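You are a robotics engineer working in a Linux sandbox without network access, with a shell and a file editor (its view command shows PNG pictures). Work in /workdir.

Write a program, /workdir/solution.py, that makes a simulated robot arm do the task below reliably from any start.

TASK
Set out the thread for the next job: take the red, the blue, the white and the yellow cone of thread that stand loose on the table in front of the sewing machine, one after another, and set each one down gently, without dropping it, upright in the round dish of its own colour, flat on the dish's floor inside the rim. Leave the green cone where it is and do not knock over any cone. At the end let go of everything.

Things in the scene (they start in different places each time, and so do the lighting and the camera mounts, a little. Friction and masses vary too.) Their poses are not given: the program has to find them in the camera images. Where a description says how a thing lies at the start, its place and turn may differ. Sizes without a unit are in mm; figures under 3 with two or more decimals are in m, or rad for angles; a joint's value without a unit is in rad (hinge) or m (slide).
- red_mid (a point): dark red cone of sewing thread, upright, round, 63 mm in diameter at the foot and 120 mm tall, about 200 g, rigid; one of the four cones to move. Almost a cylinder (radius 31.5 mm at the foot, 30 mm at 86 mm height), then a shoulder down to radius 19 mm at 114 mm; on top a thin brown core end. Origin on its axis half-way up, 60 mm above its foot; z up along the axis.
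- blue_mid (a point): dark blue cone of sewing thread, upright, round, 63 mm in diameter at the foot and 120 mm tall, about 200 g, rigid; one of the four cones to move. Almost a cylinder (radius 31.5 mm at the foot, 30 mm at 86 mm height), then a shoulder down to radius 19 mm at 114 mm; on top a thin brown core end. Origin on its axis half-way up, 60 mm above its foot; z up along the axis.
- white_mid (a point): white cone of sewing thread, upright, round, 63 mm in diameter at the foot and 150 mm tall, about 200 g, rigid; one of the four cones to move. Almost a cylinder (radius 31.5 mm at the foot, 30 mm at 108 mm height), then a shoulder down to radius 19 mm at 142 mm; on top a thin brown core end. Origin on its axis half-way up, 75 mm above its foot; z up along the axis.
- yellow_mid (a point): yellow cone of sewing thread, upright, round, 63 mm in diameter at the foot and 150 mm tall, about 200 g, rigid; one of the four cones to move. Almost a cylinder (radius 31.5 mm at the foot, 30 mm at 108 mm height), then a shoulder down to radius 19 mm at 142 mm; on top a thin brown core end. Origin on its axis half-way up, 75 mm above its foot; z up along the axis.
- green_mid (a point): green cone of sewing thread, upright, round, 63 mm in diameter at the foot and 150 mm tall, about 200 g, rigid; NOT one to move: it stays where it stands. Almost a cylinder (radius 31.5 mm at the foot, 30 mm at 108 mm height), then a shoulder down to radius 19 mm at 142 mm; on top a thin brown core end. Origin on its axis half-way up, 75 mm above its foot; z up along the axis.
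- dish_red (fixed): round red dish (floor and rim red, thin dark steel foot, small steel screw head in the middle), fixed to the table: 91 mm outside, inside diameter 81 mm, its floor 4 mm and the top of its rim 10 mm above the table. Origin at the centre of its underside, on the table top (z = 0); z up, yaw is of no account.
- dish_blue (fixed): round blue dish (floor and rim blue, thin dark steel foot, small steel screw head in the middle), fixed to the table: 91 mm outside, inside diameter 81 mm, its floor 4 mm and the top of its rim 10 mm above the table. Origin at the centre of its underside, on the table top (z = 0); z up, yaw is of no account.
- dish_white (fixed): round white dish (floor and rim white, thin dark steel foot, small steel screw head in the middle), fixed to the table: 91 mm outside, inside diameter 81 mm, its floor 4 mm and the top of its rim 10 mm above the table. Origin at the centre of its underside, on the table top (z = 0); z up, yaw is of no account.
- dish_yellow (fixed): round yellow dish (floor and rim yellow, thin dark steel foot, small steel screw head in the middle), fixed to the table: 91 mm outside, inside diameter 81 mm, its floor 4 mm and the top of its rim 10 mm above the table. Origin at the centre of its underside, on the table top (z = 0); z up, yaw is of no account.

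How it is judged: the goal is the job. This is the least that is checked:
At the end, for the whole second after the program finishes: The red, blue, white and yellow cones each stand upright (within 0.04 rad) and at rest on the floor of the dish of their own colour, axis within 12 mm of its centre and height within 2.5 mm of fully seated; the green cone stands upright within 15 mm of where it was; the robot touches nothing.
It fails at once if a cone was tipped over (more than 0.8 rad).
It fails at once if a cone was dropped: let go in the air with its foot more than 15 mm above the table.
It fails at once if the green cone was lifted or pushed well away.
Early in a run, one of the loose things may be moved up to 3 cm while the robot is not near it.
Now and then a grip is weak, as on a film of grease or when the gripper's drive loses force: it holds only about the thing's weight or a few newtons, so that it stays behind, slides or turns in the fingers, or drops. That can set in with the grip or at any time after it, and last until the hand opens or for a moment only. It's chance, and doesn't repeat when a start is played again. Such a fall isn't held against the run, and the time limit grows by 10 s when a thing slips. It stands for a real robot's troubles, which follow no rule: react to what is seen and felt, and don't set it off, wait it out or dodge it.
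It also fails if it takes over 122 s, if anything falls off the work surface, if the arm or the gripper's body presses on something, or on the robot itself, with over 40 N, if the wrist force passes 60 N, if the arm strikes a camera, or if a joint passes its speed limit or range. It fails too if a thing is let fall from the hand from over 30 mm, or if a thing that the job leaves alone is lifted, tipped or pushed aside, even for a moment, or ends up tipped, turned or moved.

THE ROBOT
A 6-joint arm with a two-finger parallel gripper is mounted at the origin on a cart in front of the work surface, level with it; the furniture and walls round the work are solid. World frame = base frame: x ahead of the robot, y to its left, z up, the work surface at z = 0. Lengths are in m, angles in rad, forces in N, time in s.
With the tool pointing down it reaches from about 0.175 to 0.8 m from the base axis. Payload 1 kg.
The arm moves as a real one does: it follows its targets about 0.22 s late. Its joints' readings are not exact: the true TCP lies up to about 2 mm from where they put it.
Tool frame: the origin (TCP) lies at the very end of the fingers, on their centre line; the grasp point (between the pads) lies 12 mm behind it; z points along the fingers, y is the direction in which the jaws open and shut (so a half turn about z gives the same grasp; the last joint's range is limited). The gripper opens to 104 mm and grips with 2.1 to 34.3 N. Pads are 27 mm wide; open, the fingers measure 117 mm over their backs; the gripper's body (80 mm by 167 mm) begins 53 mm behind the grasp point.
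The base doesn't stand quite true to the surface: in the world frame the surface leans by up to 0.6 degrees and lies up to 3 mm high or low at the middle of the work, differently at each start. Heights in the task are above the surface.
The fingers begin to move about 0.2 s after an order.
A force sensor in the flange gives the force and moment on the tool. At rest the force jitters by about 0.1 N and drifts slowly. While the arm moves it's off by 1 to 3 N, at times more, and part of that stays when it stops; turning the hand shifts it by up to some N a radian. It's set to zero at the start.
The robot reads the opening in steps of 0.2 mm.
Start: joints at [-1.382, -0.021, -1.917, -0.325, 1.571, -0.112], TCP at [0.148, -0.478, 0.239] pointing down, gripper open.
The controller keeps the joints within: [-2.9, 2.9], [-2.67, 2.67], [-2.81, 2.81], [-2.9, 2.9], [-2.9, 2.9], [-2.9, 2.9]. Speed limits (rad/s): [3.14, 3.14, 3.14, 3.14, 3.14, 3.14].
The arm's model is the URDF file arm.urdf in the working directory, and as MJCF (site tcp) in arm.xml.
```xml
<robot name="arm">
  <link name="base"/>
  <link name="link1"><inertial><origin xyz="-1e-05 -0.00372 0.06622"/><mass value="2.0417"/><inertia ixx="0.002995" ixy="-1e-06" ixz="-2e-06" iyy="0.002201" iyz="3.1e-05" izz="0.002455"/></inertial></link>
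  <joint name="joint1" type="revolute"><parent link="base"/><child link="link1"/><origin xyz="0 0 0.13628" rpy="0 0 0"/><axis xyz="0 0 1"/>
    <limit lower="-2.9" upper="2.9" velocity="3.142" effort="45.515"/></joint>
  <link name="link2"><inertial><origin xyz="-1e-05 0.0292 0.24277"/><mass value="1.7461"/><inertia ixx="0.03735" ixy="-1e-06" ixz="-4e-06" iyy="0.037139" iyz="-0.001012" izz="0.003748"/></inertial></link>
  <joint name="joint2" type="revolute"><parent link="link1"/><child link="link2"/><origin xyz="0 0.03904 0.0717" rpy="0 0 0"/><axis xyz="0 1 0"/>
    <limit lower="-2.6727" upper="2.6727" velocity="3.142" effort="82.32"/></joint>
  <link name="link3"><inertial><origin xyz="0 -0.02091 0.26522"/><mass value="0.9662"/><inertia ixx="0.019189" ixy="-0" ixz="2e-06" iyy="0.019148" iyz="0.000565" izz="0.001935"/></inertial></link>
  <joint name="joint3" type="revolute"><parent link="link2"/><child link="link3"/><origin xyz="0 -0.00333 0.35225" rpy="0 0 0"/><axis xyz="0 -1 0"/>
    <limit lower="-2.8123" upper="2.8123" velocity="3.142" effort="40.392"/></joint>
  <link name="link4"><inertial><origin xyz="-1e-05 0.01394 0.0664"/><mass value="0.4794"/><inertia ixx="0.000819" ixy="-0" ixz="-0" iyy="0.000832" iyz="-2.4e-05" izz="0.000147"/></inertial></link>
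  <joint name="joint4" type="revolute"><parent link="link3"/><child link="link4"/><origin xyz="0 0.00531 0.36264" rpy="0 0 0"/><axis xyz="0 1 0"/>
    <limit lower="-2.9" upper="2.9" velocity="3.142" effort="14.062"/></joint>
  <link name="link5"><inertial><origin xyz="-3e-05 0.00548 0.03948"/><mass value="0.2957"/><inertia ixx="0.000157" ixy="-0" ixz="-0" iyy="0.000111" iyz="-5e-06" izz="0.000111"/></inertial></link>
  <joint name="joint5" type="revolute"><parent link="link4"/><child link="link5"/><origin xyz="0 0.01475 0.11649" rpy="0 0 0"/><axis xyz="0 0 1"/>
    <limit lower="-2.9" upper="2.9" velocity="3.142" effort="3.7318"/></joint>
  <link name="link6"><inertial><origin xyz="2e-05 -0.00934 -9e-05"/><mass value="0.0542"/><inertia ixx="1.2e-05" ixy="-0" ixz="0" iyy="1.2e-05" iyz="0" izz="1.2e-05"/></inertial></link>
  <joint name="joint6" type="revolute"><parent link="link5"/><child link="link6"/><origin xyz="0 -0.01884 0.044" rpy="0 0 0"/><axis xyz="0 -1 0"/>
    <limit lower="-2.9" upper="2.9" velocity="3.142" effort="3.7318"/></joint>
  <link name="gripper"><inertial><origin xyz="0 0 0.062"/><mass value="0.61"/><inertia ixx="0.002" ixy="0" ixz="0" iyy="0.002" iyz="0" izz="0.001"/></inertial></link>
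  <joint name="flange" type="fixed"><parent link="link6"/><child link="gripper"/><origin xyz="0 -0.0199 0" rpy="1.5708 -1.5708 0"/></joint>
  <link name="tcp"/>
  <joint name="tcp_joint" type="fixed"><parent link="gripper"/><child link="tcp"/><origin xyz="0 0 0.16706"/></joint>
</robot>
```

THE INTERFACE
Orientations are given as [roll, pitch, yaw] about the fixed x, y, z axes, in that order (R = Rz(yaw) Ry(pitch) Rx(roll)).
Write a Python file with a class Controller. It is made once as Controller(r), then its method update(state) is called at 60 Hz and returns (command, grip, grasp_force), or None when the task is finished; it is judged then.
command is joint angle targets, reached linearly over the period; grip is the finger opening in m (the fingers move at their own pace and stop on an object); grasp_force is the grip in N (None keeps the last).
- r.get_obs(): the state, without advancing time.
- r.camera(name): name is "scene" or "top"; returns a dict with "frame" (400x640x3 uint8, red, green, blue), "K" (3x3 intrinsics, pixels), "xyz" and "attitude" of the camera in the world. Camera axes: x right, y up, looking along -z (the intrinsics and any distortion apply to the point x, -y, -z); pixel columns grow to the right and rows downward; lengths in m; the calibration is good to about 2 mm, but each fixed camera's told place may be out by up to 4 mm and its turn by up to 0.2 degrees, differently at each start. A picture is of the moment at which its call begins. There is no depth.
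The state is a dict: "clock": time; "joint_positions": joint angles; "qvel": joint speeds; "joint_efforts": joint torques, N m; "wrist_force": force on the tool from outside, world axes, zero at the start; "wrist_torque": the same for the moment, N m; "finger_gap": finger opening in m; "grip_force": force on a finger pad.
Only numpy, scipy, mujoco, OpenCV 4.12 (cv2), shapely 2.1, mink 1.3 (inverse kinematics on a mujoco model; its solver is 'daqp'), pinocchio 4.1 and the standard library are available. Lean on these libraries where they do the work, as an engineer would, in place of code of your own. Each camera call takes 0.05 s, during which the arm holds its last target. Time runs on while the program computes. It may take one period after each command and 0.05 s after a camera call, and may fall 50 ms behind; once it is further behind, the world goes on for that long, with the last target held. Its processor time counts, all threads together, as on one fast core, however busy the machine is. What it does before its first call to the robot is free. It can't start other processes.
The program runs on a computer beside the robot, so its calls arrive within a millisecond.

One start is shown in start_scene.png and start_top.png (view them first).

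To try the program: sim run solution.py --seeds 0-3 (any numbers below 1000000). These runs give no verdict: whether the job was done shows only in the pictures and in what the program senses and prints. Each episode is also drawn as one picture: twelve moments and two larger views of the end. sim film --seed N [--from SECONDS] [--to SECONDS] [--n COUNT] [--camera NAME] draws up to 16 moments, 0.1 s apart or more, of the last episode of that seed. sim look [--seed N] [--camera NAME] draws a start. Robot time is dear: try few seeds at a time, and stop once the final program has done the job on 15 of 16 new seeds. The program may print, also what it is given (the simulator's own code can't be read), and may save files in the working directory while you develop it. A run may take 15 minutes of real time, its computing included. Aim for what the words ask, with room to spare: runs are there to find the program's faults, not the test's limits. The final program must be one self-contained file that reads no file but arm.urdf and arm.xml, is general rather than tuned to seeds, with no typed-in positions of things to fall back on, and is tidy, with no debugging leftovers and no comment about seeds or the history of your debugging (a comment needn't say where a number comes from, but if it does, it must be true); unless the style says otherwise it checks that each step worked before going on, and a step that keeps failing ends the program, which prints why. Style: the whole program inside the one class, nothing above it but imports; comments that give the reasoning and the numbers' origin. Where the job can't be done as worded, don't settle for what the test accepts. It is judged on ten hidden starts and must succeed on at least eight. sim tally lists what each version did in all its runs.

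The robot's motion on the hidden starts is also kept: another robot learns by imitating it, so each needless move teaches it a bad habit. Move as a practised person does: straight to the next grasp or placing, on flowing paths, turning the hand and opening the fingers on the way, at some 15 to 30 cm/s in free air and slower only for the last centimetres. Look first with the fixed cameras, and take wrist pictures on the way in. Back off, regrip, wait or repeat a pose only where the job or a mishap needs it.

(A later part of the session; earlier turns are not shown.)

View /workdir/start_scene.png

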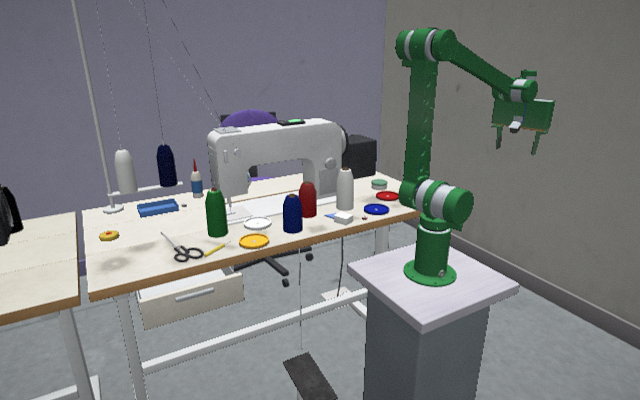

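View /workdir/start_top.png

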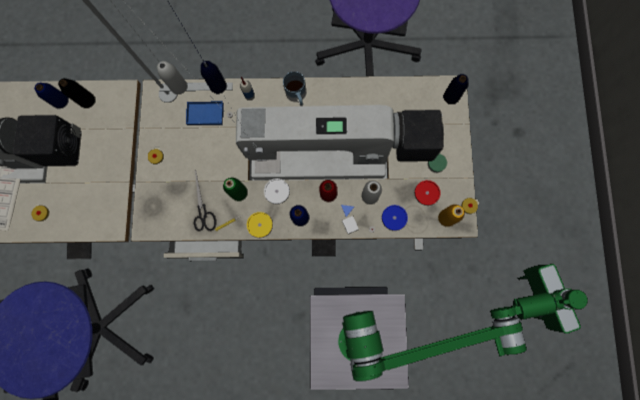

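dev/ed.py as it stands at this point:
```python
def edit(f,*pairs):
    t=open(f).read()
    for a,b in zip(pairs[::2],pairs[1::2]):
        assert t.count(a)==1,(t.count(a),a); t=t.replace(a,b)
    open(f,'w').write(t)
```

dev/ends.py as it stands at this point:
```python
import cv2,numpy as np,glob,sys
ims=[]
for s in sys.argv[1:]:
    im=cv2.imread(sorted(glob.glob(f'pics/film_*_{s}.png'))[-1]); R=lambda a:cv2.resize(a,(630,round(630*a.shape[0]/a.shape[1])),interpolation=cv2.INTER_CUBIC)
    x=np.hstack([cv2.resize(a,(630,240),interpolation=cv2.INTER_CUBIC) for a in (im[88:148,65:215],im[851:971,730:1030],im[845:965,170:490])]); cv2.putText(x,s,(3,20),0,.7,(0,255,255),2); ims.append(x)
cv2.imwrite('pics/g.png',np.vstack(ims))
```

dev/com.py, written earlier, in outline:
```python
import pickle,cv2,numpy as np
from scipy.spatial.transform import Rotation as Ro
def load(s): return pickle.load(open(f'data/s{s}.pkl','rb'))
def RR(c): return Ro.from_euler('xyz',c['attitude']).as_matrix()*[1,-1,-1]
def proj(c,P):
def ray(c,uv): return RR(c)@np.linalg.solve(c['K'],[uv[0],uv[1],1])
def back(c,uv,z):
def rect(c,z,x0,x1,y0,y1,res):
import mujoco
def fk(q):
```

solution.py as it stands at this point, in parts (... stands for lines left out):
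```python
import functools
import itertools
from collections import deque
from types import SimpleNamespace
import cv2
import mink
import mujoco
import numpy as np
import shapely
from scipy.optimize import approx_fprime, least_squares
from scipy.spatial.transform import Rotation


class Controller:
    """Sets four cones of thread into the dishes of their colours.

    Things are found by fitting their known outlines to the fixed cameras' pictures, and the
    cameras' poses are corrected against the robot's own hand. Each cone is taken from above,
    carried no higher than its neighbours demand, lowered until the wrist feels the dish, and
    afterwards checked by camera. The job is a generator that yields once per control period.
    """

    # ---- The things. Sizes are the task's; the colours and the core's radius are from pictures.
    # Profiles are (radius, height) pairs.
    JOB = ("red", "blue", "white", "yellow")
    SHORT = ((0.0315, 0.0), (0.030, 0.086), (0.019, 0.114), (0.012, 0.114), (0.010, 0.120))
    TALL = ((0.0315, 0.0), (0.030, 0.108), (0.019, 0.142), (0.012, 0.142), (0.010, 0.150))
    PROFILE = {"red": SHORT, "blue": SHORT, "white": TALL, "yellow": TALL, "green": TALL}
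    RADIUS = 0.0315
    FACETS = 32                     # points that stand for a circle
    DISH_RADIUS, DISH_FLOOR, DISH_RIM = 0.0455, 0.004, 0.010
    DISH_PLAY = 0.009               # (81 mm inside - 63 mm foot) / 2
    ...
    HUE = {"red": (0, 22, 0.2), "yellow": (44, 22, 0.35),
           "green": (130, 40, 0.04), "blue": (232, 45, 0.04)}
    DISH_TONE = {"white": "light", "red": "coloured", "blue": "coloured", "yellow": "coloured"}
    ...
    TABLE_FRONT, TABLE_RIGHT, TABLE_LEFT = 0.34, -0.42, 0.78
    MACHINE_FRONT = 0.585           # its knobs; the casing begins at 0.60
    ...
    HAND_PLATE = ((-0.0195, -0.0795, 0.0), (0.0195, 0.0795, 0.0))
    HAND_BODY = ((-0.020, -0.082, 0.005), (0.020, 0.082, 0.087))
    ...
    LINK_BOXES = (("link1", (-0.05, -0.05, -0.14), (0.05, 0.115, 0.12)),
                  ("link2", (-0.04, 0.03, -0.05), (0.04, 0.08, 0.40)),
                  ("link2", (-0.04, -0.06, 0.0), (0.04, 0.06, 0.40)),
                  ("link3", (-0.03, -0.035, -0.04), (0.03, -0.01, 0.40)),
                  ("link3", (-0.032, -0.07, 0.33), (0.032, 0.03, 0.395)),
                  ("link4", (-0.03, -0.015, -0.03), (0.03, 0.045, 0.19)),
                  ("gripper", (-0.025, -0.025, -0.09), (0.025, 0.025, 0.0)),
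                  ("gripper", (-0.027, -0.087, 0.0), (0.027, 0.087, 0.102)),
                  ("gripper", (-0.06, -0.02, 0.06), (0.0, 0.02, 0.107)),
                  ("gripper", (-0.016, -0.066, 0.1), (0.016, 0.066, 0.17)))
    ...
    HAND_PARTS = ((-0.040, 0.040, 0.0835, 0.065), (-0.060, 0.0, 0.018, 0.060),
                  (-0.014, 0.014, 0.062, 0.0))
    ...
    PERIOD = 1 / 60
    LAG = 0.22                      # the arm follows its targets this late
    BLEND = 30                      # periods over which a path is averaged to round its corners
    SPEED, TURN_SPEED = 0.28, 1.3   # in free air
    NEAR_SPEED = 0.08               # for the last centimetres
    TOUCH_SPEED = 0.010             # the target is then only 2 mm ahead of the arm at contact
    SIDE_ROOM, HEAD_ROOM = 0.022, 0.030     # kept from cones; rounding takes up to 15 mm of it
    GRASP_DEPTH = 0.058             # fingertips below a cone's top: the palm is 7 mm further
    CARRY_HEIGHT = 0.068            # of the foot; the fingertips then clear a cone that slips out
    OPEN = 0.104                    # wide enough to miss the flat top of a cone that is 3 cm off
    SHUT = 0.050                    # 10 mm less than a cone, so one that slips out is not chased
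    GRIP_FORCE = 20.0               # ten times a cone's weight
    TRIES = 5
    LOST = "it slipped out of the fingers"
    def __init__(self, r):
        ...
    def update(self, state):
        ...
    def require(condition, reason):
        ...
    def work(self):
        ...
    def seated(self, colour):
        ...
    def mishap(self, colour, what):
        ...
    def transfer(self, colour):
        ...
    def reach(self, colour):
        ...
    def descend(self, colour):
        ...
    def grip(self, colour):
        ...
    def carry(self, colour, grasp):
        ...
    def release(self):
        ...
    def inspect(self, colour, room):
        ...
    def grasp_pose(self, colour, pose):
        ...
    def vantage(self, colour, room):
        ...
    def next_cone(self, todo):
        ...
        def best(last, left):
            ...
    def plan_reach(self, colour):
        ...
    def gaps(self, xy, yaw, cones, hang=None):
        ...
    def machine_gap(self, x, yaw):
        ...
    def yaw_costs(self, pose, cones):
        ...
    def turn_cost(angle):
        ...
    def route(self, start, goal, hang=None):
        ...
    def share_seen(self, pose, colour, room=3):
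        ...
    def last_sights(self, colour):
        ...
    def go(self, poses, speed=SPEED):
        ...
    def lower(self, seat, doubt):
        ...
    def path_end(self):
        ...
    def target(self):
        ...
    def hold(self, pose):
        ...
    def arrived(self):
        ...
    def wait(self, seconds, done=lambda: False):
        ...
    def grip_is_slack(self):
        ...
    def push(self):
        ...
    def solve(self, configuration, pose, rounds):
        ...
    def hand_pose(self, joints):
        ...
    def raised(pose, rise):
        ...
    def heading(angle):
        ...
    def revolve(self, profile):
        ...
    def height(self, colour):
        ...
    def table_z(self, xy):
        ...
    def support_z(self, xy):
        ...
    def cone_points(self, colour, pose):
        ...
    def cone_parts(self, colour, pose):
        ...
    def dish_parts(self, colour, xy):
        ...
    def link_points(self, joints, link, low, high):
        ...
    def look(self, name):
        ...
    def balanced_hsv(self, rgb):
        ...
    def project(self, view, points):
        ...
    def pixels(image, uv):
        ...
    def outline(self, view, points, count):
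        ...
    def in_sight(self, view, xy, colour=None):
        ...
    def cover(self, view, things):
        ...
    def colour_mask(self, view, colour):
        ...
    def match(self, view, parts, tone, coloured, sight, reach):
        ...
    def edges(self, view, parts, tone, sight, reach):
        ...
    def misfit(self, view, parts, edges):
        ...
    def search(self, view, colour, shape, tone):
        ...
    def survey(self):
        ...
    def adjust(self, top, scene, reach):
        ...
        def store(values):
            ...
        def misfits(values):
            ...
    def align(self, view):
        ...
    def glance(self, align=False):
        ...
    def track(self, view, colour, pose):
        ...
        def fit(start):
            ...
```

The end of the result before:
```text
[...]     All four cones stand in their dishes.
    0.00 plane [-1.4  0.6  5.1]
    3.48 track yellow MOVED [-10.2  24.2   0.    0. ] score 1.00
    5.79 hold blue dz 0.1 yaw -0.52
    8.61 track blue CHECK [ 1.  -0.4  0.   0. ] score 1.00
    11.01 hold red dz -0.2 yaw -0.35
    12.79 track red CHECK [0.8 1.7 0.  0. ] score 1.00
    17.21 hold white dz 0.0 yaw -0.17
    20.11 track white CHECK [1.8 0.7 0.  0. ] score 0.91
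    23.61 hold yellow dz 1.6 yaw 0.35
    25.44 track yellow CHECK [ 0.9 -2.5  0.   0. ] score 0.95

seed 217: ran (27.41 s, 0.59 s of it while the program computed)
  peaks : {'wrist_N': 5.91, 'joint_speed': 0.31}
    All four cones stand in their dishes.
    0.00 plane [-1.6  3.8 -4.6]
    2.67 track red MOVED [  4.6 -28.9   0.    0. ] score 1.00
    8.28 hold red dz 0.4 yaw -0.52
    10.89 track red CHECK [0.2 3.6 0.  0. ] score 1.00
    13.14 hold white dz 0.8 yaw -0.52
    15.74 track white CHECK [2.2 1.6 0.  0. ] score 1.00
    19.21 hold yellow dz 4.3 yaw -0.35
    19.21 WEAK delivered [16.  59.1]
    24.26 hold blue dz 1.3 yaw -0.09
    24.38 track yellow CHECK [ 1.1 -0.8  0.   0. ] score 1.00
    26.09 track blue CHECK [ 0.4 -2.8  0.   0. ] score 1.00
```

```bash
cd /workdir; sed -n '/def last_sights/,$p' solution.py; awk 'length>100' solution.py; grep -n -i -e seed -e debug solution.py
```

```text
    def last_sights(self, colour):
        """The progress at which a cone will last be seen whole, and more than half of it."""
        lag = round(self.LAG / self.PERIOD)
        poses = np.array([self.recent[0]] * lag + [*self.recent, *self.path])
        moments = []
        # Later than a quarter second before the path's end, the fingers can't be held back.
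        for period in range(len(self.path) - 15, 0, -6):
            share = self.share_seen(self.weights @ poses[period:period + self.BLEND], colour)
            if share == 1 or (share > 0.5 and not moments):
                moments.insert(0, self.progress + period)
            if share == 1:
                break
        return moments

    # ------------------------------------------------------------------ moving and feeling

    def go(self, poses, speed=SPEED):
        """Add a stretch through the poses to the path."""
        poses = np.array([self.path_end(), *poses])
        steps = np.diff(poses, axis=0)
        times = np.r_[0, np.cumsum(np.maximum(np.linalg.norm(steps[:, :3], axis=1) / speed,
                                              abs(steps[:, 3:]).max(1) / self.TURN_SPEED))]
        moments = np.linspace(0, times[-1], int(times[-1] / self.PERIOD) + 2)[1:]
        self.path.extend(np.column_stack([np.interp(moments, times, axis) for axis in poses.T]))

    def lower(self, seat, doubt):
        """Add a descent that slows down for a contact up to doubt above the seat."""
        for rise, speed in ((doubt + 0.02, self.SPEED), (doubt, self.NEAR_SPEED),
                            (0.004, 2.5 * self.TOUCH_SPEED), (-0.007, self.TOUCH_SPEED)):
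            if self.path_end()[2] > seat[2] + max(rise, 0.002):
                self.go([self.raised(seat, rise)], speed)

    def path_end(self):
        return self.path[-1] if self.path else self.recent[-1]

    def target(self):
        return self.weights @ self.recent

    def hold(self, pose):
        self.path.clear()
        self.recent.extend([pose] * self.BLEND)

    def arrived(self):
        return not self.path and np.allclose(self.recent[2], self.recent[-1])

    def wait(self, seconds, done=lambda: False):
        end = self.state["clock"] + seconds
        while self.state["clock"] < end and not done():
            yield

    def grip_is_slack(self):
        return self.state["grip_force"] < 0.85 * self.GRIP_FORCE

    def push(self):
        """Recent rise of the upward force on the hand; the sensor's zero is not to be trusted."""
        forces = np.array(self.lift_forces)
        return forces[-2:].min() - np.median(forces[:20])

    def solve(self, configuration, pose, rounds):
        turn = mink.SO3.from_rpy_radians(np.pi, 0.0, pose[3])
        self.ik_task.set_target(mink.SE3.from_rotation_and_translation(turn, pose[:3]))
        for _ in range(rounds):
            step = mink.solve_ik(configuration, [self.ik_task], 1.0, "daqp", damping=1e-6)
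            configuration.integrate_inplace(step / max(1.0, 2 * abs(step).max()), 1.0)
        return configuration.q

    def hand_pose(self, joints):
        self.data.qpos[:] = joints
        mujoco.mj_kinematics(self.model, self.data)
        tcp = self.data.site("tcp")
        return np.r_[tcp.xpos, np.arctan2(tcp.xmat[1], -tcp.xmat[4])]

    # ------------------------------------------------------------------ geometry

    @staticmethod
    def raised(pose, rise):
        return pose + [0, 0, rise, 0]

    @staticmethod
    def heading(angle):
        return np.array([np.cos(angle), np.sin(angle)])

    def revolve(self, profile):
        turn = np.linspace(0, 2 * np.pi, self.FACETS, endpoint=False)
        return np.vstack([np.c_[r * np.cos(turn), r * np.sin(turn), np.full_like(turn, z)]
                          for r, z in profile])

    def height(self, colour):
        return self.PROFILE[colour][-1][1]

    def table_z(self, xy):
        return self.plane[0] + (xy[:2] - self.middle) @ self.plane[1:]

    def support_z(self, xy):
        """Height of the foot of a cone that stands here, on the table or in a dish."""
        in_dish = any(np.hypot(*(xy[:2] - dish)) < 2 * self.DISH_PLAY
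                      for dish in self.dishes.values())
        return self.table_z(xy) + in_dish * self.DISH_FLOOR

    def cone_points(self, colour, pose):
        """Surface points of a cone resting on its support; upright if no lean is given."""
        points = self.cone_shape[colour]
        if len(pose) > 2:
            points = Rotation.from_rotvec([-pose[3], pose[2], 0]).apply(points)
        return points + [pose[0], pose[1], self.support_z(pose) - points[:, 2].min()]

    def cone_parts(self, colour, pose):
        """The convex parts of a cone whose outlines are looked for.

        Lit from the side, half the white cone melts into the table; its dark core end never does.
        """
        points = self.cone_points(colour, pose)
        return [points, points[-2 * self.FACETS:]] if colour == "white" else [points]

    def dish_parts(self, colour, xy):
        # The white dish's shaded side is no lighter than the table: only its top stands out.
        levels = [self.DISH_RIM] if colour == "white" else [0.002, self.DISH_RIM]
        return [self.revolve([(self.DISH_RADIUS, z) for z in levels]) + [*xy, self.table_z(xy)]]

    def link_points(self, joints, link, low, high):
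        self.data.qpos[:] = joints
        mujoco.mj_kinematics(self.model, self.data)
        body = self.data.body(link)
        corners = np.array(list(itertools.product(*zip(low, high))))
        return corners @ body.xmat.reshape(3, 3).T + body.xpos

    # ------------------------------------------------------------------ seeing

    def look(self, name):
        joints = self.r.get_obs()["joint_positions"]
        shot = self.r.camera(name)
        rgb = shot["frame"]
        red, green, blue = cv2.split(rgb)
        mean = (red.astype(np.float32) + green + blue) / 3
        least = cv2.min(cv2.min(red, green), blue).astype(np.float32)
        # For each kind of thing, a picture in which it is darker than what surrounds it.
        tones = {"shaded": mean, "coloured": least, "light": -least}
        return SimpleNamespace(
            name=name, joints=joints, K=shot["K"], xyz=shot["xyz"],
            axes=Rotation.from_euler("xyz", shot["attitude"]).as_matrix() * [1, -1, -1],
            rgb=rgb, tones=tones, hsv=self.balanced_hsv(rgb),
            arm=[self.link_points(joints, *box) for box in self.LINK_BOXES])

    def balanced_hsv(self, rgb):
        smooth = cv2.GaussianBlur(rgb.astype(np.float32), (3, 3), 0)
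        return cv2.cvtColor(cv2.transform(smooth, np.diag(self.balance)), cv2.COLOR_RGB2HSV)

    def project(self, view, points):
        fix = self.camera_fix[view.name]
        rays = (points - view.xyz - fix[:3]) @ (cv2.Rodrigues(fix[3:])[0] @ view.axes @ view.K.T)
        return rays[..., :2] / rays[..., 2:]

    @staticmethod
    def pixels(image, uv):
        at = np.rint(uv).astype(int)
        return image[at[..., 1].clip(0, image.shape[0] - 1), at[..., 0].clip(0, image.shape[1] - 1)]

    def outline(self, view, points, count):
        """Evenly spaced pixels on a convex thing's outline, and their outward normals."""
        hull = cv2.convexHull(self.project(view, points).astype(np.float32))[:, 0].astype(float)
        sides = np.roll(hull, -1, axis=0) - hull
        lengths = np.hypot(*sides.T)
        ends = np.cumsum(lengths)
        along = (np.arange(count) + 0.5) / count * ends[-1]
        i = np.searchsorted(ends, along)
        tangent = sides[i] / lengths[i, None]
        uv = hull[i] + sides[i] - tangent * (ends[i] - along)[:, None]
        return uv, tangent[:, ::-1] * [1, -1]

    def in_sight(self, view, xy, colour=None):
        """Mask of the pixels in which neither the arm nor another cone hides a thing at xy."""
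        distance = np.hypot(*(xy[:2] - view.xyz[:2]))
        nearer = [self.cone_points(c, pose) for c, pose in self.cones.items()
                  if c != colour and np.hypot(*(pose[:2] - view.xyz[:2])) < distance]
        hidden = self.cover(view, view.arm + nearer)
        return cv2.dilate(hidden, np.ones((5, 5), np.uint8)) == 0

    def cover(self, view, things):
        """Mask of the pixels that some convex things take up."""
        mask = np.zeros(view.rgb.shape[:2], np.uint8)
        for points in things:
            corners = np.rint(self.project(view, points)).astype(np.int32)
            cv2.fillConvexPoly(mask, cv2.convexHull(corners), 1)
        return mask

    def colour_mask(self, view, colour):
        """Pixels of this colour that are neither another cone's nor the bare dish's."""
        hue, saturation = view.hsv[..., 0], view.hsv[..., 1]
        if colour == "white":
            mask = saturation < self.HUE["yellow"][2]
        else:
            middle, tolerance, least = self.HUE[colour]
            off = np.abs(hue - middle)
            mask = (saturation > least) & ((off < tolerance) | (off > 360 - tolerance))
        others = [self.cone_points(c, pose) for c, pose in self.cones.items()
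                  if c != colour and c not in self.unchecked - self.delivered]
        mask &= self.cover(view, others) == 0
        if colour in self.dishes:
            dish = self.cover(view, self.dish_parts(colour, self.dishes[colour]))
            change = cv2.absdiff(view.tones["shaded"], self.first_view.tones["shaded"])
            mask &= (dish == 0) | (change > 8)
        return mask

    def match(self, view, parts, tone, coloured, sight, reach):
        """Slide a thing's outlines over the table; return the best share that fits, and its shift.

        A piece of outline fits if the brightness steps the right way across it. A place is only
        tried if much of it has the right colour. The grid's 3 mm are about a pixel.
        """
        uv, normal = np.hstack([self.outline(view, points, 32) for points in parts])
        steps = np.arange(-reach, reach + 1e-6, 0.003)
        shifts = np.stack(np.meshgrid(steps, steps, [0.0]), -1).reshape(-1, 3)
        centre = parts[-1].mean(0)
        moves = self.project(view, centre + shifts) - self.project(view, centre)
        within = (uv - 2.5 * normal)[:32:2] + moves[:, None]
        seen = self.pixels(sight, within)
        likely = (self.pixels(coloured, within) & seen).sum(1) > np.maximum(0.4 * seen.sum(1), 4)
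        if not likely.any():
            return 0.0, np.zeros(2)
        uv = uv + moves[likely, None]
        inner, outer = (self.pixels(view.tones[tone], uv + side * normal) for side in (-1.5, 1.5))
        seen = self.pixels(sight, uv)
        # The step in grey levels that counts in full: less against a dark dish, more for a core.
        full = np.clip(abs(outer) / 4, 6, 20)
        full[:, 32:] *= 3
        fits = np.clip((outer - inner) / full, 0, 1) * seen
        # Less than half an outline is too little evidence for a full score.
        score = fits.sum(1) / np.maximum(seen.sum(1), len(normal) / 2)
        best = shifts[likely][score > score.max() - 0.01, :2]
        nearest = best[np.hypot(*best.T).argmin()]
        return score.max(), best[np.hypot(*(best - nearest).T) < 0.007].mean(0)

    def edges(self, view, parts, tone, sight, reach):
        """Sub-pixel edges near a thing's outlines: each one's normal, distance and part."""
        uv, normal = np.hstack([self.outline(view, points, 48) for points in parts])
        part = np.repeat(np.arange(len(parts)), 48)
        across = np.arange(-reach - 0.5, reach + 0.6, 0.25)
        at = (uv[:, None] + normal[:, None] * across[:, None]).astype(np.float32)
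        profile = cv2.remap(view.tones[tone], at[..., 0], at[..., 1], cv2.INTER_CUBIC)
        slope = profile[:, 4:] - profile[:, :-4]
        across = across[2:-2]
        peak, strength = across[slope.argmax(1)], slope.max(1)
        weight = (slope - 0.6 * strength[:, None]).clip(0) * (abs(across - peak[:, None]) <= 1)
        offset = weight @ across / (weight.sum(1) + 1e-9)
        good = (strength > 6) & (abs(peak) < reach)         # 6 grey levels: clear of the noise
        if sight is not None:
            good &= self.pixels(sight, uv)
        return normal[good], ((uv * normal).sum(1) + offset)[good], part[good]

    def misfit(self, view, parts, edges):
        """Pixels by which a thing's outlines reach beyond their edges."""
        normal, distance, part = edges
        extents = [(self.project(view, points) @ normal.T).max(0) for points in parts]
        return np.choose(part, extents) - distance

    def search(self, view, colour, shape, tone):
        """Best place for shape(colour, xy) on the table in front of the machine."""
        coloured = self.colour_mask(view, colour)
        sight = self.in_sight(view, view.xyz)
        found = []
        # Within a tile of 9 cm the outline changes by less than a pixel.
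        for tile in itertools.product(np.arange(self.TABLE_FRONT + 0.045, self.MACHINE_FRONT, 0.09),
                                      np.arange(self.TABLE_RIGHT + 0.045, self.TABLE_LEFT, 0.09)):
            tile = np.array(tile)
            score, shift = self.match(view, shape(colour, tile), tone, coloured, sight, 0.048)
            found.append((score, tile + shift))
        return max(found, key=lambda f: f[0])

    def survey(self):
        """Find every dish and cone, then correct the cameras and the table's plane."""
        top, scene = self.look("top"), self.look("scene")
        self.first_view = top
        for colour, tone in self.DISH_TONE.items():
            score, xy = self.search(top, colour, self.dish_parts, tone)
            self.require(score > 0.65, f"cannot find the {colour} dish")
            self.dishes[colour] = xy
            if colour == "white":       # it shows the colour of the light
                white = np.median(top.rgb[self.cover(top, self.dish_parts(colour, xy)) > 0], axis=0)
                self.balance = white.mean() / white
                top.hsv = self.balanced_hsv(top.rgb)
        # The most distinctive first: each cone found is struck out for those that follow.
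        for colour in ("red", "yellow", "green", "blue", "white"):
            score, xy = self.search(top, colour, self.cone_parts, "shaded")
            self.require(score > 0.65, f"cannot find the {colour} cone")
            self.cones[colour] = np.r_[xy, 0, 0]
        self.middle = np.mean(list(self.dishes.values()), axis=0)
        for reach in (3.5, 2.0):    # pixels: first as far as the cameras may be out
            self.adjust(top, scene, reach)

    def adjust(self, top, scene, reach):
        """Fit both cameras, the table and all things together to the edges seen.

        As told, the top camera may be out by 9 mm on the table, which is all the play a cone
        has in its dish. The hand, whose place the joints give, ties the cameras to the robot.
        """
        things = [(self.dish_parts, c, xy, self.DISH_TONE[c]) for c, xy in self.dishes.items()]
        things += [(self.cone_parts, c, pose[:2], "shaded") for c, pose in self.cones.items()]
        sightings = []
        for shape, colour, xy, tone in things:
            # From the side, white things are lost against the table and the machine.
            views = [top] if colour == "white" else [top, scene]
            parts = shape(colour, xy)
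            sightings.append([(v, self.edges(v, parts, tone, self.in_sight(v, xy), reach))
                              for v in views])
        hand = []
        for view, box, tone in ((top, self.HAND_PLATE, "light"),
                                (scene, self.HAND_BODY, "coloured")):
            parts = [self.link_points(view.joints, "gripper", *box)]
            hand.append((view, parts, self.edges(view, parts, tone, None, reach)))
        # Standard deviations are the task's bounds over the root of 3; the things are free.
        spread = np.r_[np.tile(np.repeat([0.0023, 0.002], 3), 2), 0.0018, 0.005, 0.005,
                       np.full(2 * len(things), 0.05)]

        def store(values):
            self.camera_fix = {"top": values[:6], "scene": values[6:12]}
            self.plane = values[12:15]
            for thing, xy in zip(things, values[15:].reshape(-1, 2)):
                thing[2][:] = xy

        def misfits(values):
            store(values)
            errors = [self.misfit(*sighting) for sighting in hand]
            for (shape, colour, xy, _), seen in zip(things, sightings):
                parts = shape(colour, xy)
                errors += [self.misfit(view, parts, edges) for view, edges in seen]
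            return np.concatenate(errors)

        places = np.ravel([thing[2] for thing in things])
        start = np.r_[self.camera_fix["top"], self.camera_fix["scene"], self.plane, places]
        prior = np.r_[np.zeros(15), places]
        # Over a few pixels the problem is linear, so one Jacobian serves every reweighting.
        jacobian, base = approx_fprime(start, misfits, 1e-5), misfits(start)
        step = np.zeros_like(start)
        for scale in (3.0, 1.5, 0.8, 0.5, 0.4, 0.4):        # pixels; stray edges fade out
            weight = 1 / (1 + ((base + jacobian @ step) / scale) ** 2) / 0.6
            step = np.linalg.lstsq(np.vstack([jacobian * weight[:, None], np.diag(1 / spread)]),
                                   np.r_[-base * weight, (prior - start) / spread], rcond=None)[0]
        store(start + step)

    def align(self, view):
        """Shift all that was seen so that the hand, now at the work, appears where it is."""
        plate = self.link_points(view.joints, "gripper", *self.HAND_PLATE)
        edges = self.edges(view, [plate], "light", None, 2.5)
        fit = least_squares(lambda xy: self.misfit(view, [plate + [*xy, 0]], edges), np.zeros(2),
                            loss="cauchy", f_scale=0.4, x_scale=0.003, ftol=1e-3)
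        normals = edges[0][abs(fit.fun) < 0.6]
        if np.linalg.eigvalsh(normals.T @ normals)[0] < 3:      # too few edges in one direction
            return
        for values in (*self.camera_fix.values(), *self.dishes.values(), *self.cones.values()):
            values[:2] -= fit.x

    def glance(self, align=False):
        """Take a picture from above and update every cone that is in sight."""
        # A picture holds the target for three periods; running ahead keeps the pace even.
        self.stride = 3
        yield
        view = self.look("top")
        self.stride = 2
        if align:
            self.align(view)
        for colour in self.cones:
            self.track(view, colour, self.cones[colour])
            yield

    def track(self, view, colour, pose):
        """Look for a cone within 4 cm of a pose, and note where it is if it is plainly seen."""
        sight = self.in_sight(view, pose, colour)
        score, shift = self.match(view, self.cone_parts(colour, pose), "shaded",
                                  self.colour_mask(view, colour), sight, 0.042)
        pose = pose + [*shift, 0, 0]
        parts = self.cone_parts(colour, pose)
        whole = self.pixels(sight, self.outline(view, parts[0], 32)[0]).mean() > 0.8
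        # Of a partly hidden cone believe only a plain shift, and in a dish not even that:
        # there the dish's edge can pass for the cone's.
        shifted = np.hypot(*shift) > 0.008 and colour not in self.delivered
        if score < 0.67 or not (whole or shifted):
            return
        edges = self.edges(view, parts, "shaded", sight, 2.5)
        if len(edges[0]) < 18:
            return

        def fit(start):
            return least_squares(lambda p: self.misfit(view, self.cone_parts(colour, p), edges),
                                 start, loss="cauchy", f_scale=0.5, x_scale="jac", ftol=1e-3).x

        self.cones[colour] = np.r_[fit(pose[:2]), 0, 0]
        if colour in self.may_lean:
            pose = fit(pose)
            # One side on a dish's rim makes a lean of 0.1 rad or more; less is the fit's error.
            clear_of_rim = np.hypot(*(pose[:2] - self.dishes[colour])) < 0.006
            if np.hypot(*pose[2:]) > 0.07 and not clear_of_rim:
                self.cones[colour] = pose
        if whole:
            self.unchecked.discard(colour)
```

```bash
cd /workdir; python - <<'E'
import sys; sys.path.insert(0,'dev')
from ed import edit
edit('solution.py',"are the task's bounds over the root of 3; the things are free.","are about the task's bounds over root 3; the things are free.",
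'changes by less than a pixel','changes by only about a pixel',
'carried no higher than its neighbours demand,','carried round or over the other cones,',
'''None, 2.5)
        fit = ''','''None, 2.5)
        if len(edges[0]) < 10:
            return
        fit = ''')
E
sim run solution.py --seeds 300-307 | sed 's/(forces.*limit)//' | grep -v -e drawn -e printed:; python dev/ends.py $(seq 300 307)
```

View /workdir/pics/g.png

```text
seed 300: ran (29.97 s, 0.83 s of it while the program computed)
  peaks : {'wrist_N': 7.54, 'joint_speed': 0.35}
    All four cones stand in their dishes.
seed 301: ran (30.02 s, 1.39 s of it while the program computed)
  peaks : {'wrist_N': 4.89, 'joint_speed': 0.53}
    All four cones stand in their dishes.
seed 302: ran (27.81 s, 1.21 s of it while the program computed)
  peaks : {'wrist_N': 4.76, 'joint_speed': 0.33}
    All four cones stand in their dishes.
seed 303: ran (31.06 s, 1.26 s of it while the program computed)
  peaks : {'wrist_N': 5.06, 'joint_speed': 0.25}
    The blue cone: the grip was weak, so it was put back.
    All four cones stand in their dishes.
seed 304: ran (31.23 s, 0.55 s of it while the program computed)
  peaks : {'wrist_N': 5.24, 'joint_speed': 0.44}
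    All four cones stand in their dishes.
seed 305: ran (30.9 s, 0.6 s of it while the program computed)
  peaks : {'wrist_N': 5.65, 'joint_speed': 0.44}
    The red cone: the grip was weak, so it was put back.
    All four cones stand in their dishes.
seed 306: ran (29.8 s, 0.53 s of it while the program computed)
  peaks : {'wrist_N': 8.07, 'joint_speed': 0.43}
    All four cones stand in their dishes.
seed 307: ran (28.97 s, 1.39 s of it while the program computed)
  peaks : {'wrist_N': 5.15, 'joint_speed': 0.4}
    All four cones stand in their dishes.
8 run
```

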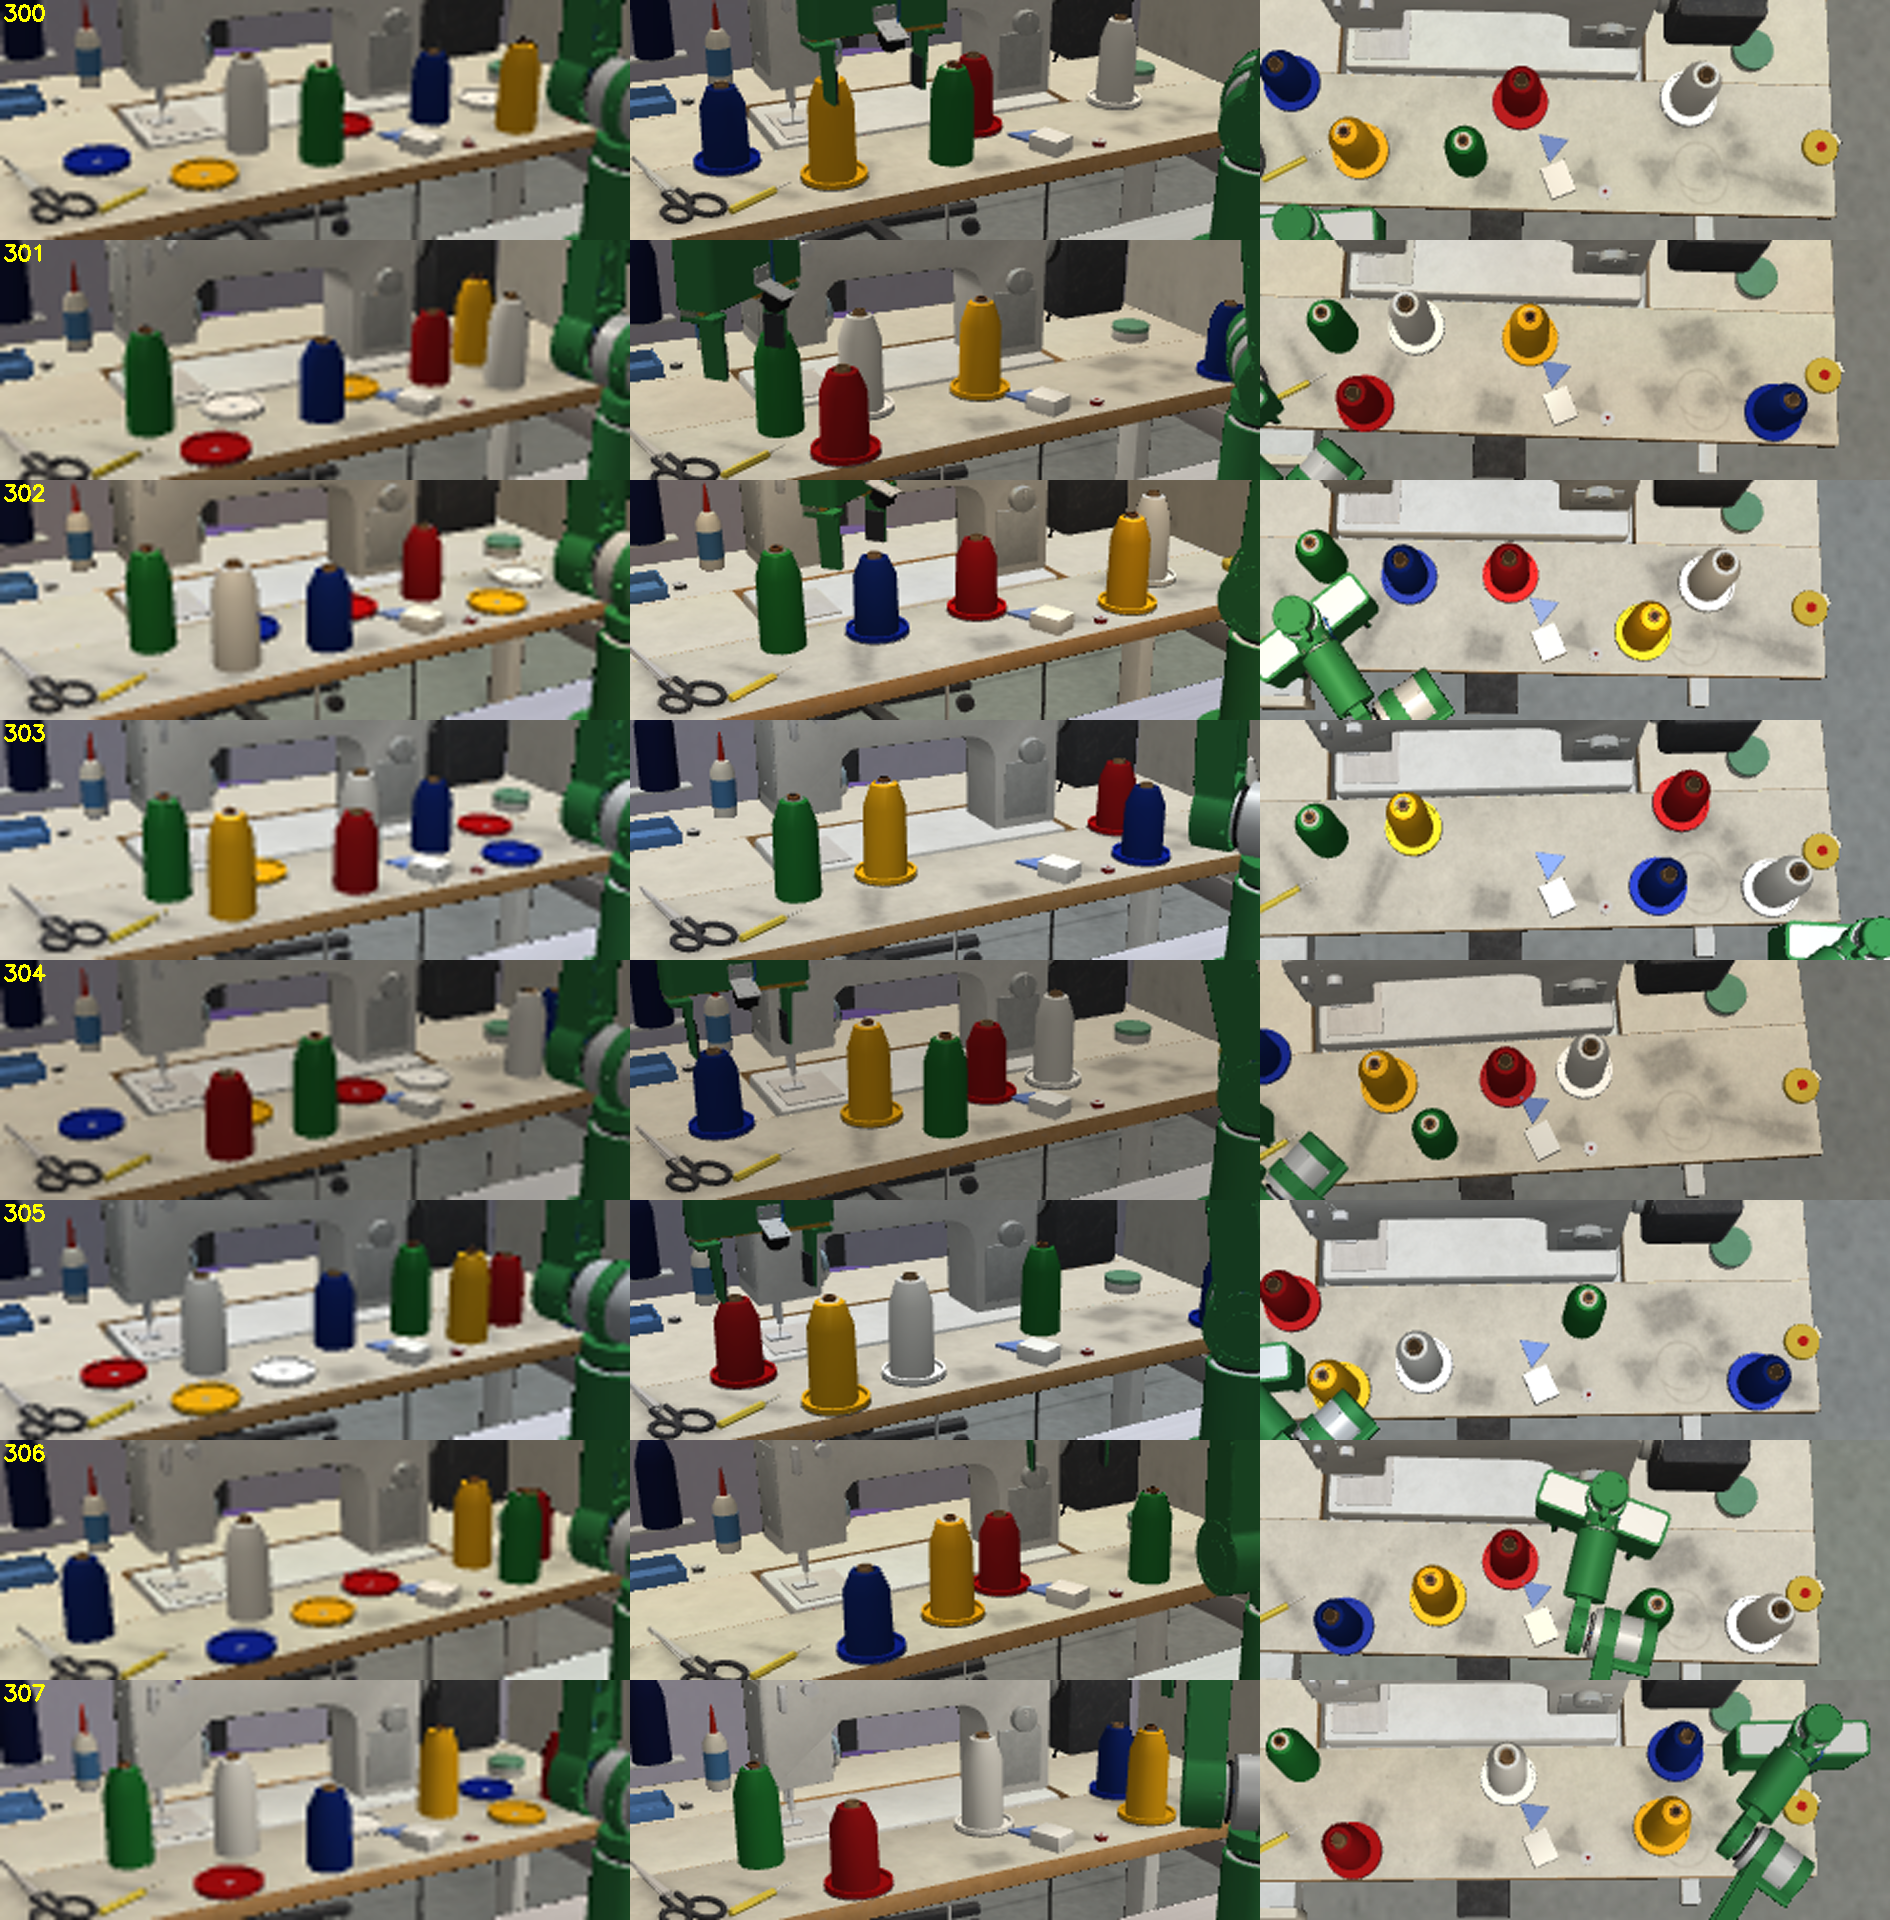

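```bash
cd /workdir; cat > dev/d.py <<'E'
from com import *
for s in (110,111,205,217,109,9,10,11,12):
    log,pics,_=pickle.load(open(f'data/run{s}.pkl','rb')); t=np.array([l[0]['clock'] for l in log]); P=np.array([fk(l[0]['joint_positions'])[0] for l in log]); v=np.linalg.norm(np.diff(P,axis=0),axis=1)/np.diff(t)
    print(s,['t%.1f dt%.2f v%.2f>%.2f'%(t[i],t[i+1]-t[i],v[max(i-1,0)],v[i:i+15].min()) for i in np.where(np.diff(t)>.075)[0]])
E
python dev/d.py
```

```text
110 ['t0.0 dt1.10 v0.00>0.00']
111 ['t0.0 dt0.85 v0.00>0.00', 't8.6 dt0.14 v0.00>0.00']
205 ['t0.0 dt0.74 v0.00>0.00']
217 ['t0.0 dt0.71 v0.00>0.00']
109 ['t0.0 dt0.93 v0.00>0.00']
9 ['t0.0 dt0.70 v0.00>0.00']
10 ['t0.0 dt0.93 v0.00>0.00']
11 ['t0.0 dt0.82 v0.00>0.00', 't3.1 dt0.14 v0.28>0.16']
12 ['t0.0 dt0.78 v0.00>0.00', 't3.3 dt0.13 v0.28>0.19']
```

```bash
cd /workdir; sim run solution.py --seeds 308-315 | sed 's/(forces.*limit)//' | grep -v -e drawn -e printed:; rm pics/g.png; python dev/ends.py $(seq 308 315); sim tally | tail -4
```

View /workdir/pics/g.png

```text
seed 308: ran (29.14 s, 0.96 s of it while the program computed)
  peaks : {'wrist_N': 4.87, 'joint_speed': 0.22}
    All four cones stand in their dishes.
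seed 309: ran (29.82 s, 1.02 s of it while the program computed)
  peaks : {'wrist_N': 4.87, 'joint_speed': 0.31}
    All four cones stand in their dishes.
seed 310: ran (27.79 s, 0.81 s of it while the program computed)
  peaks : {'wrist_N': 4.3, 'joint_speed': 0.28}
    All four cones stand in their dishes.
seed 311: ran (31.21 s, 1.16 s of it while the program computed)
  peaks : {'wrist_N': 5.06, 'joint_speed': 0.24}
    The red cone: the grip was weak, so it was put back.
    All four cones stand in their dishes.
seed 312: ran (33.83 s, 0.9 s of it while the program computed)
  peaks : {'wrist_N': 4.59, 'joint_speed': 0.33}
    All four cones stand in their dishes.
seed 313: ran (32.96 s, 0.94 s of it while the program computed)
  peaks : {'wrist_N': 4.93, 'joint_speed': 0.39}
    All four cones stand in their dishes.
seed 314: ran (27.35 s, 1.3 s of it while the program computed)
  peaks : {'wrist_N': 5.57, 'joint_speed': 0.48}
    All four cones stand in their dishes.
seed 315: ran (35.97 s, 0.97 s of it while the program computed)
  peaks : {'wrist_N': 5.45, 'joint_speed': 0.34}
    The blue cone: the grip was weak, so it was put back.
    All four cones stand in their dishes.
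8 run
version 8, solution.py: 16 runs, on seeds 100-115; peak wrist force 8 N, highest fall 0 mm, largest shift of a thing to be left alone 0 mm
version 9, dev/logged.py: 1 runs, on seeds 109; peak wrist force 6 N, highest fall 0 mm, largest shift of a thing to be left alone 0 mm
version 10, dev/logged.py: 4 runs, on seeds 110-111,205,217; peak wrist force 6 N, highest fall 0 mm, largest shift of a thing to be left alone 0 mm
version 11, solution.py as it stands: 16 runs, on seeds 300-315; peak wrist force 8 N, highest fall 0 mm, largest shift of a thing to be left alone 0 mm
```

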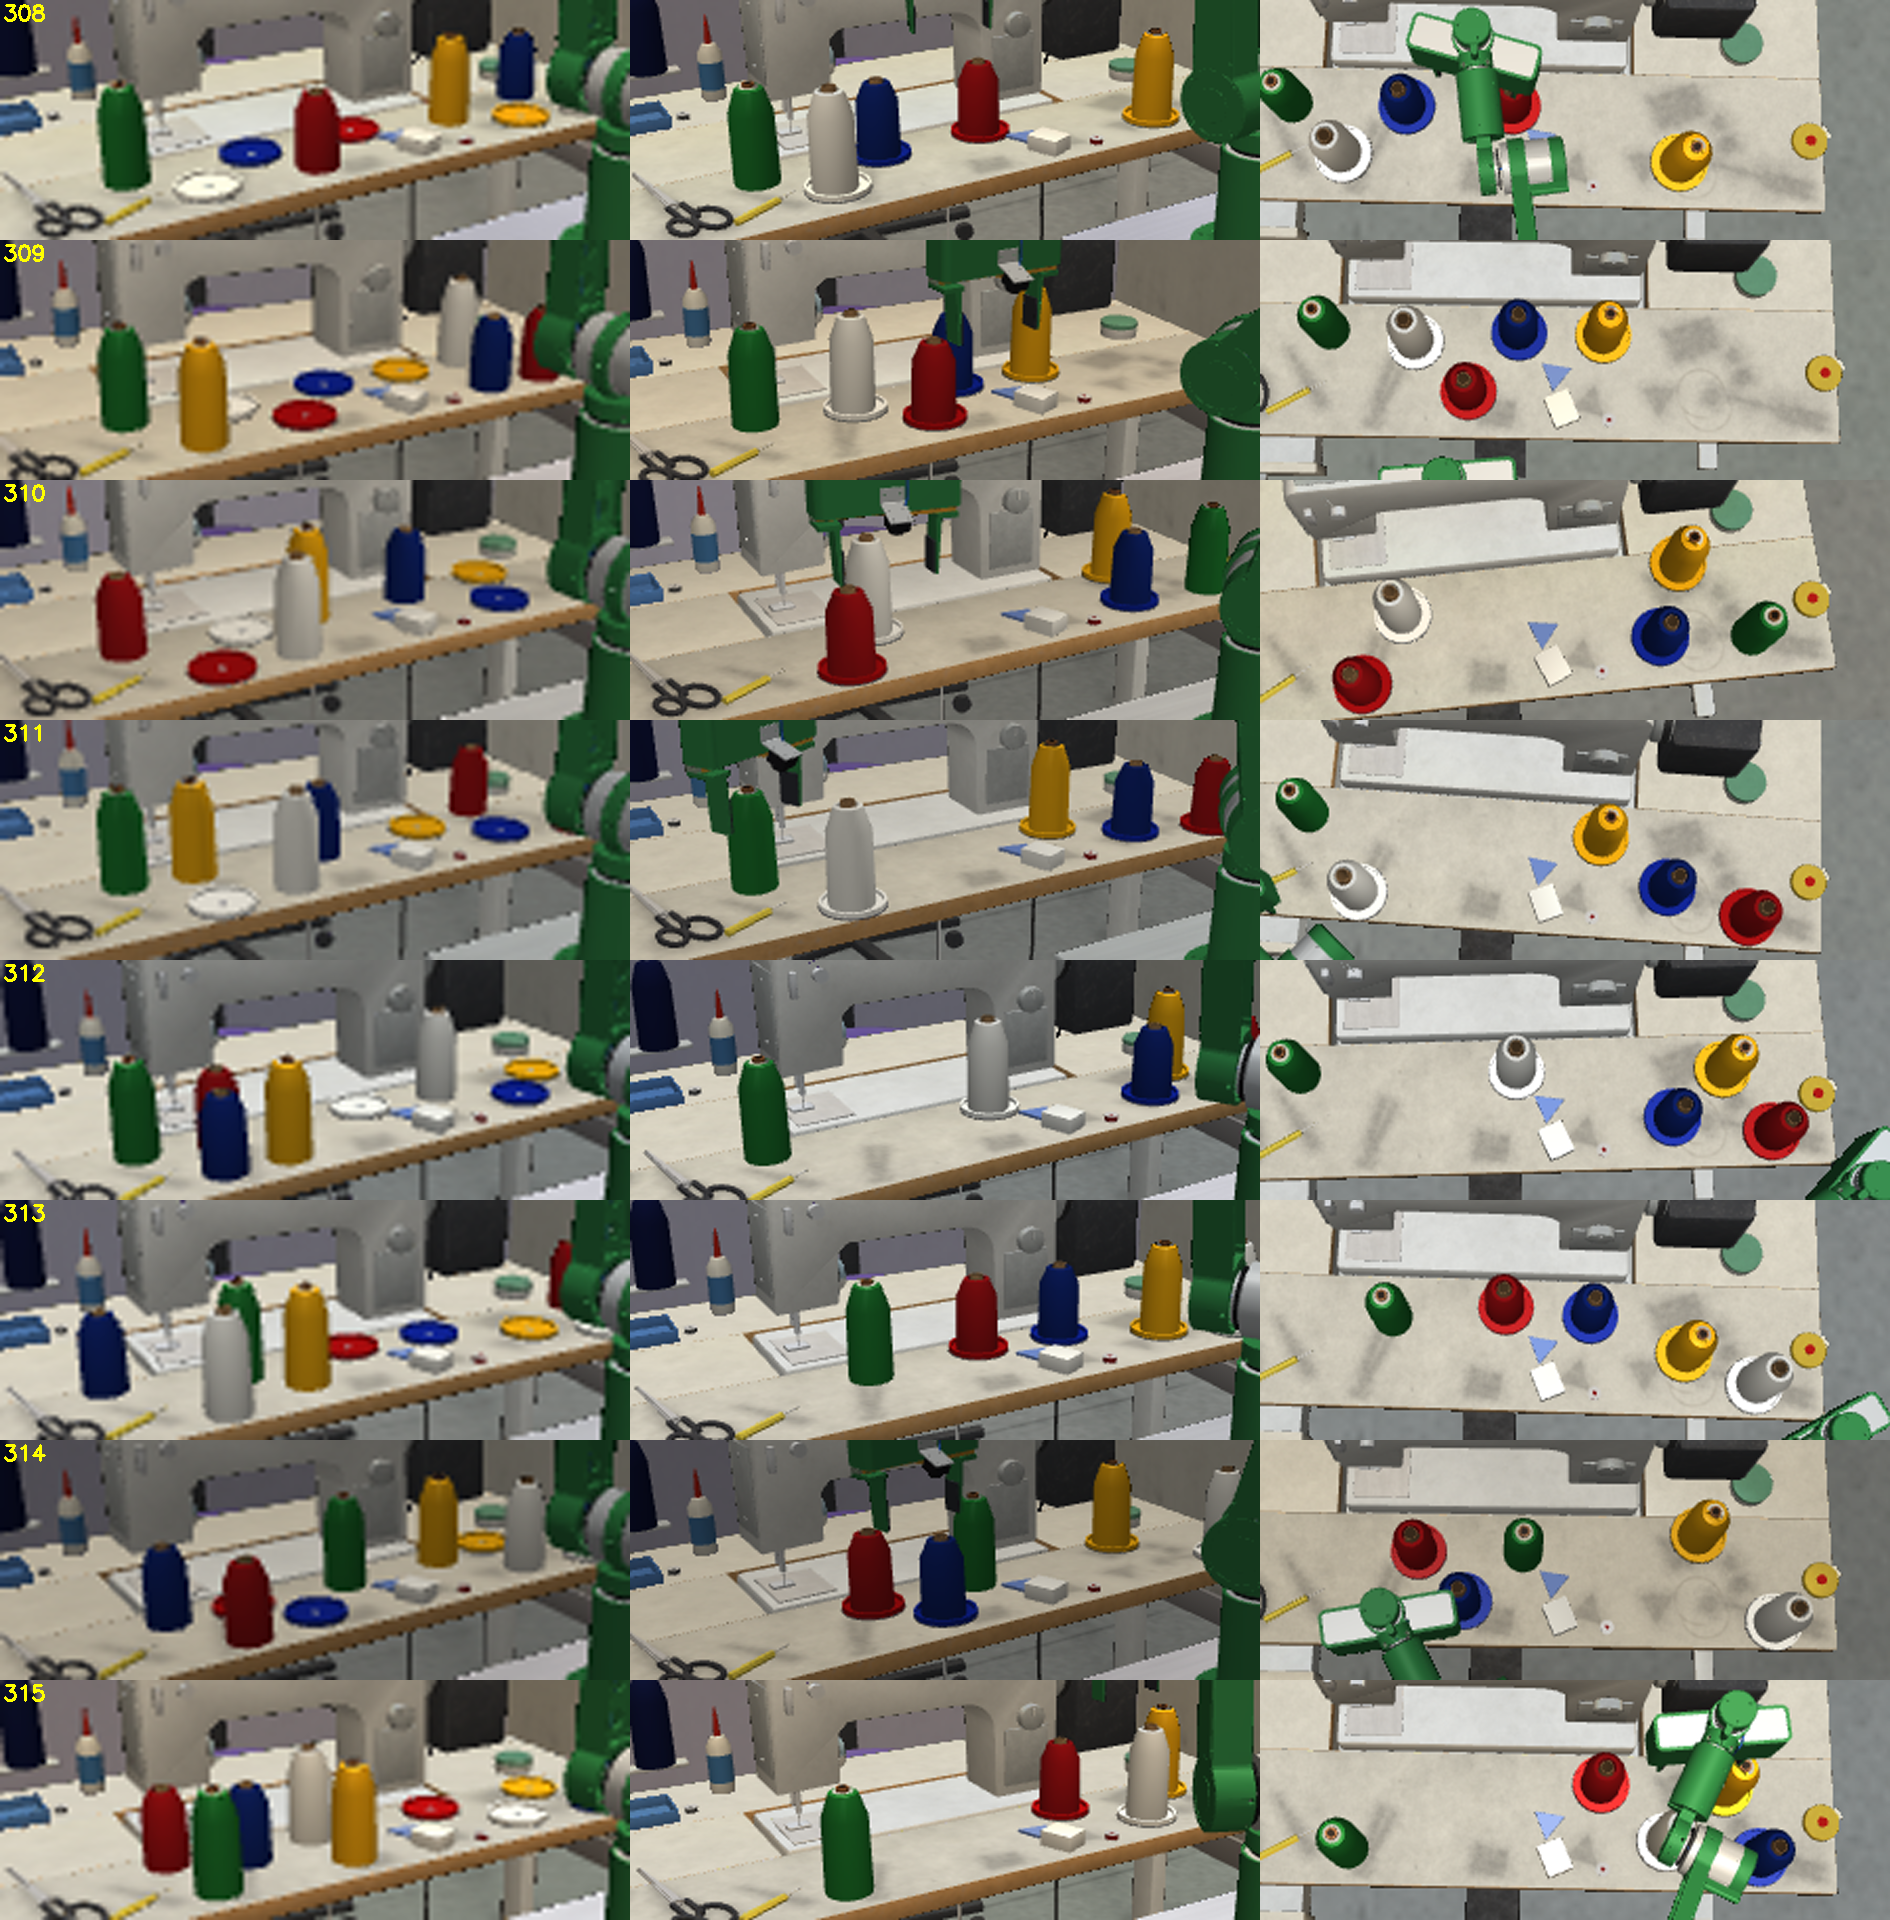

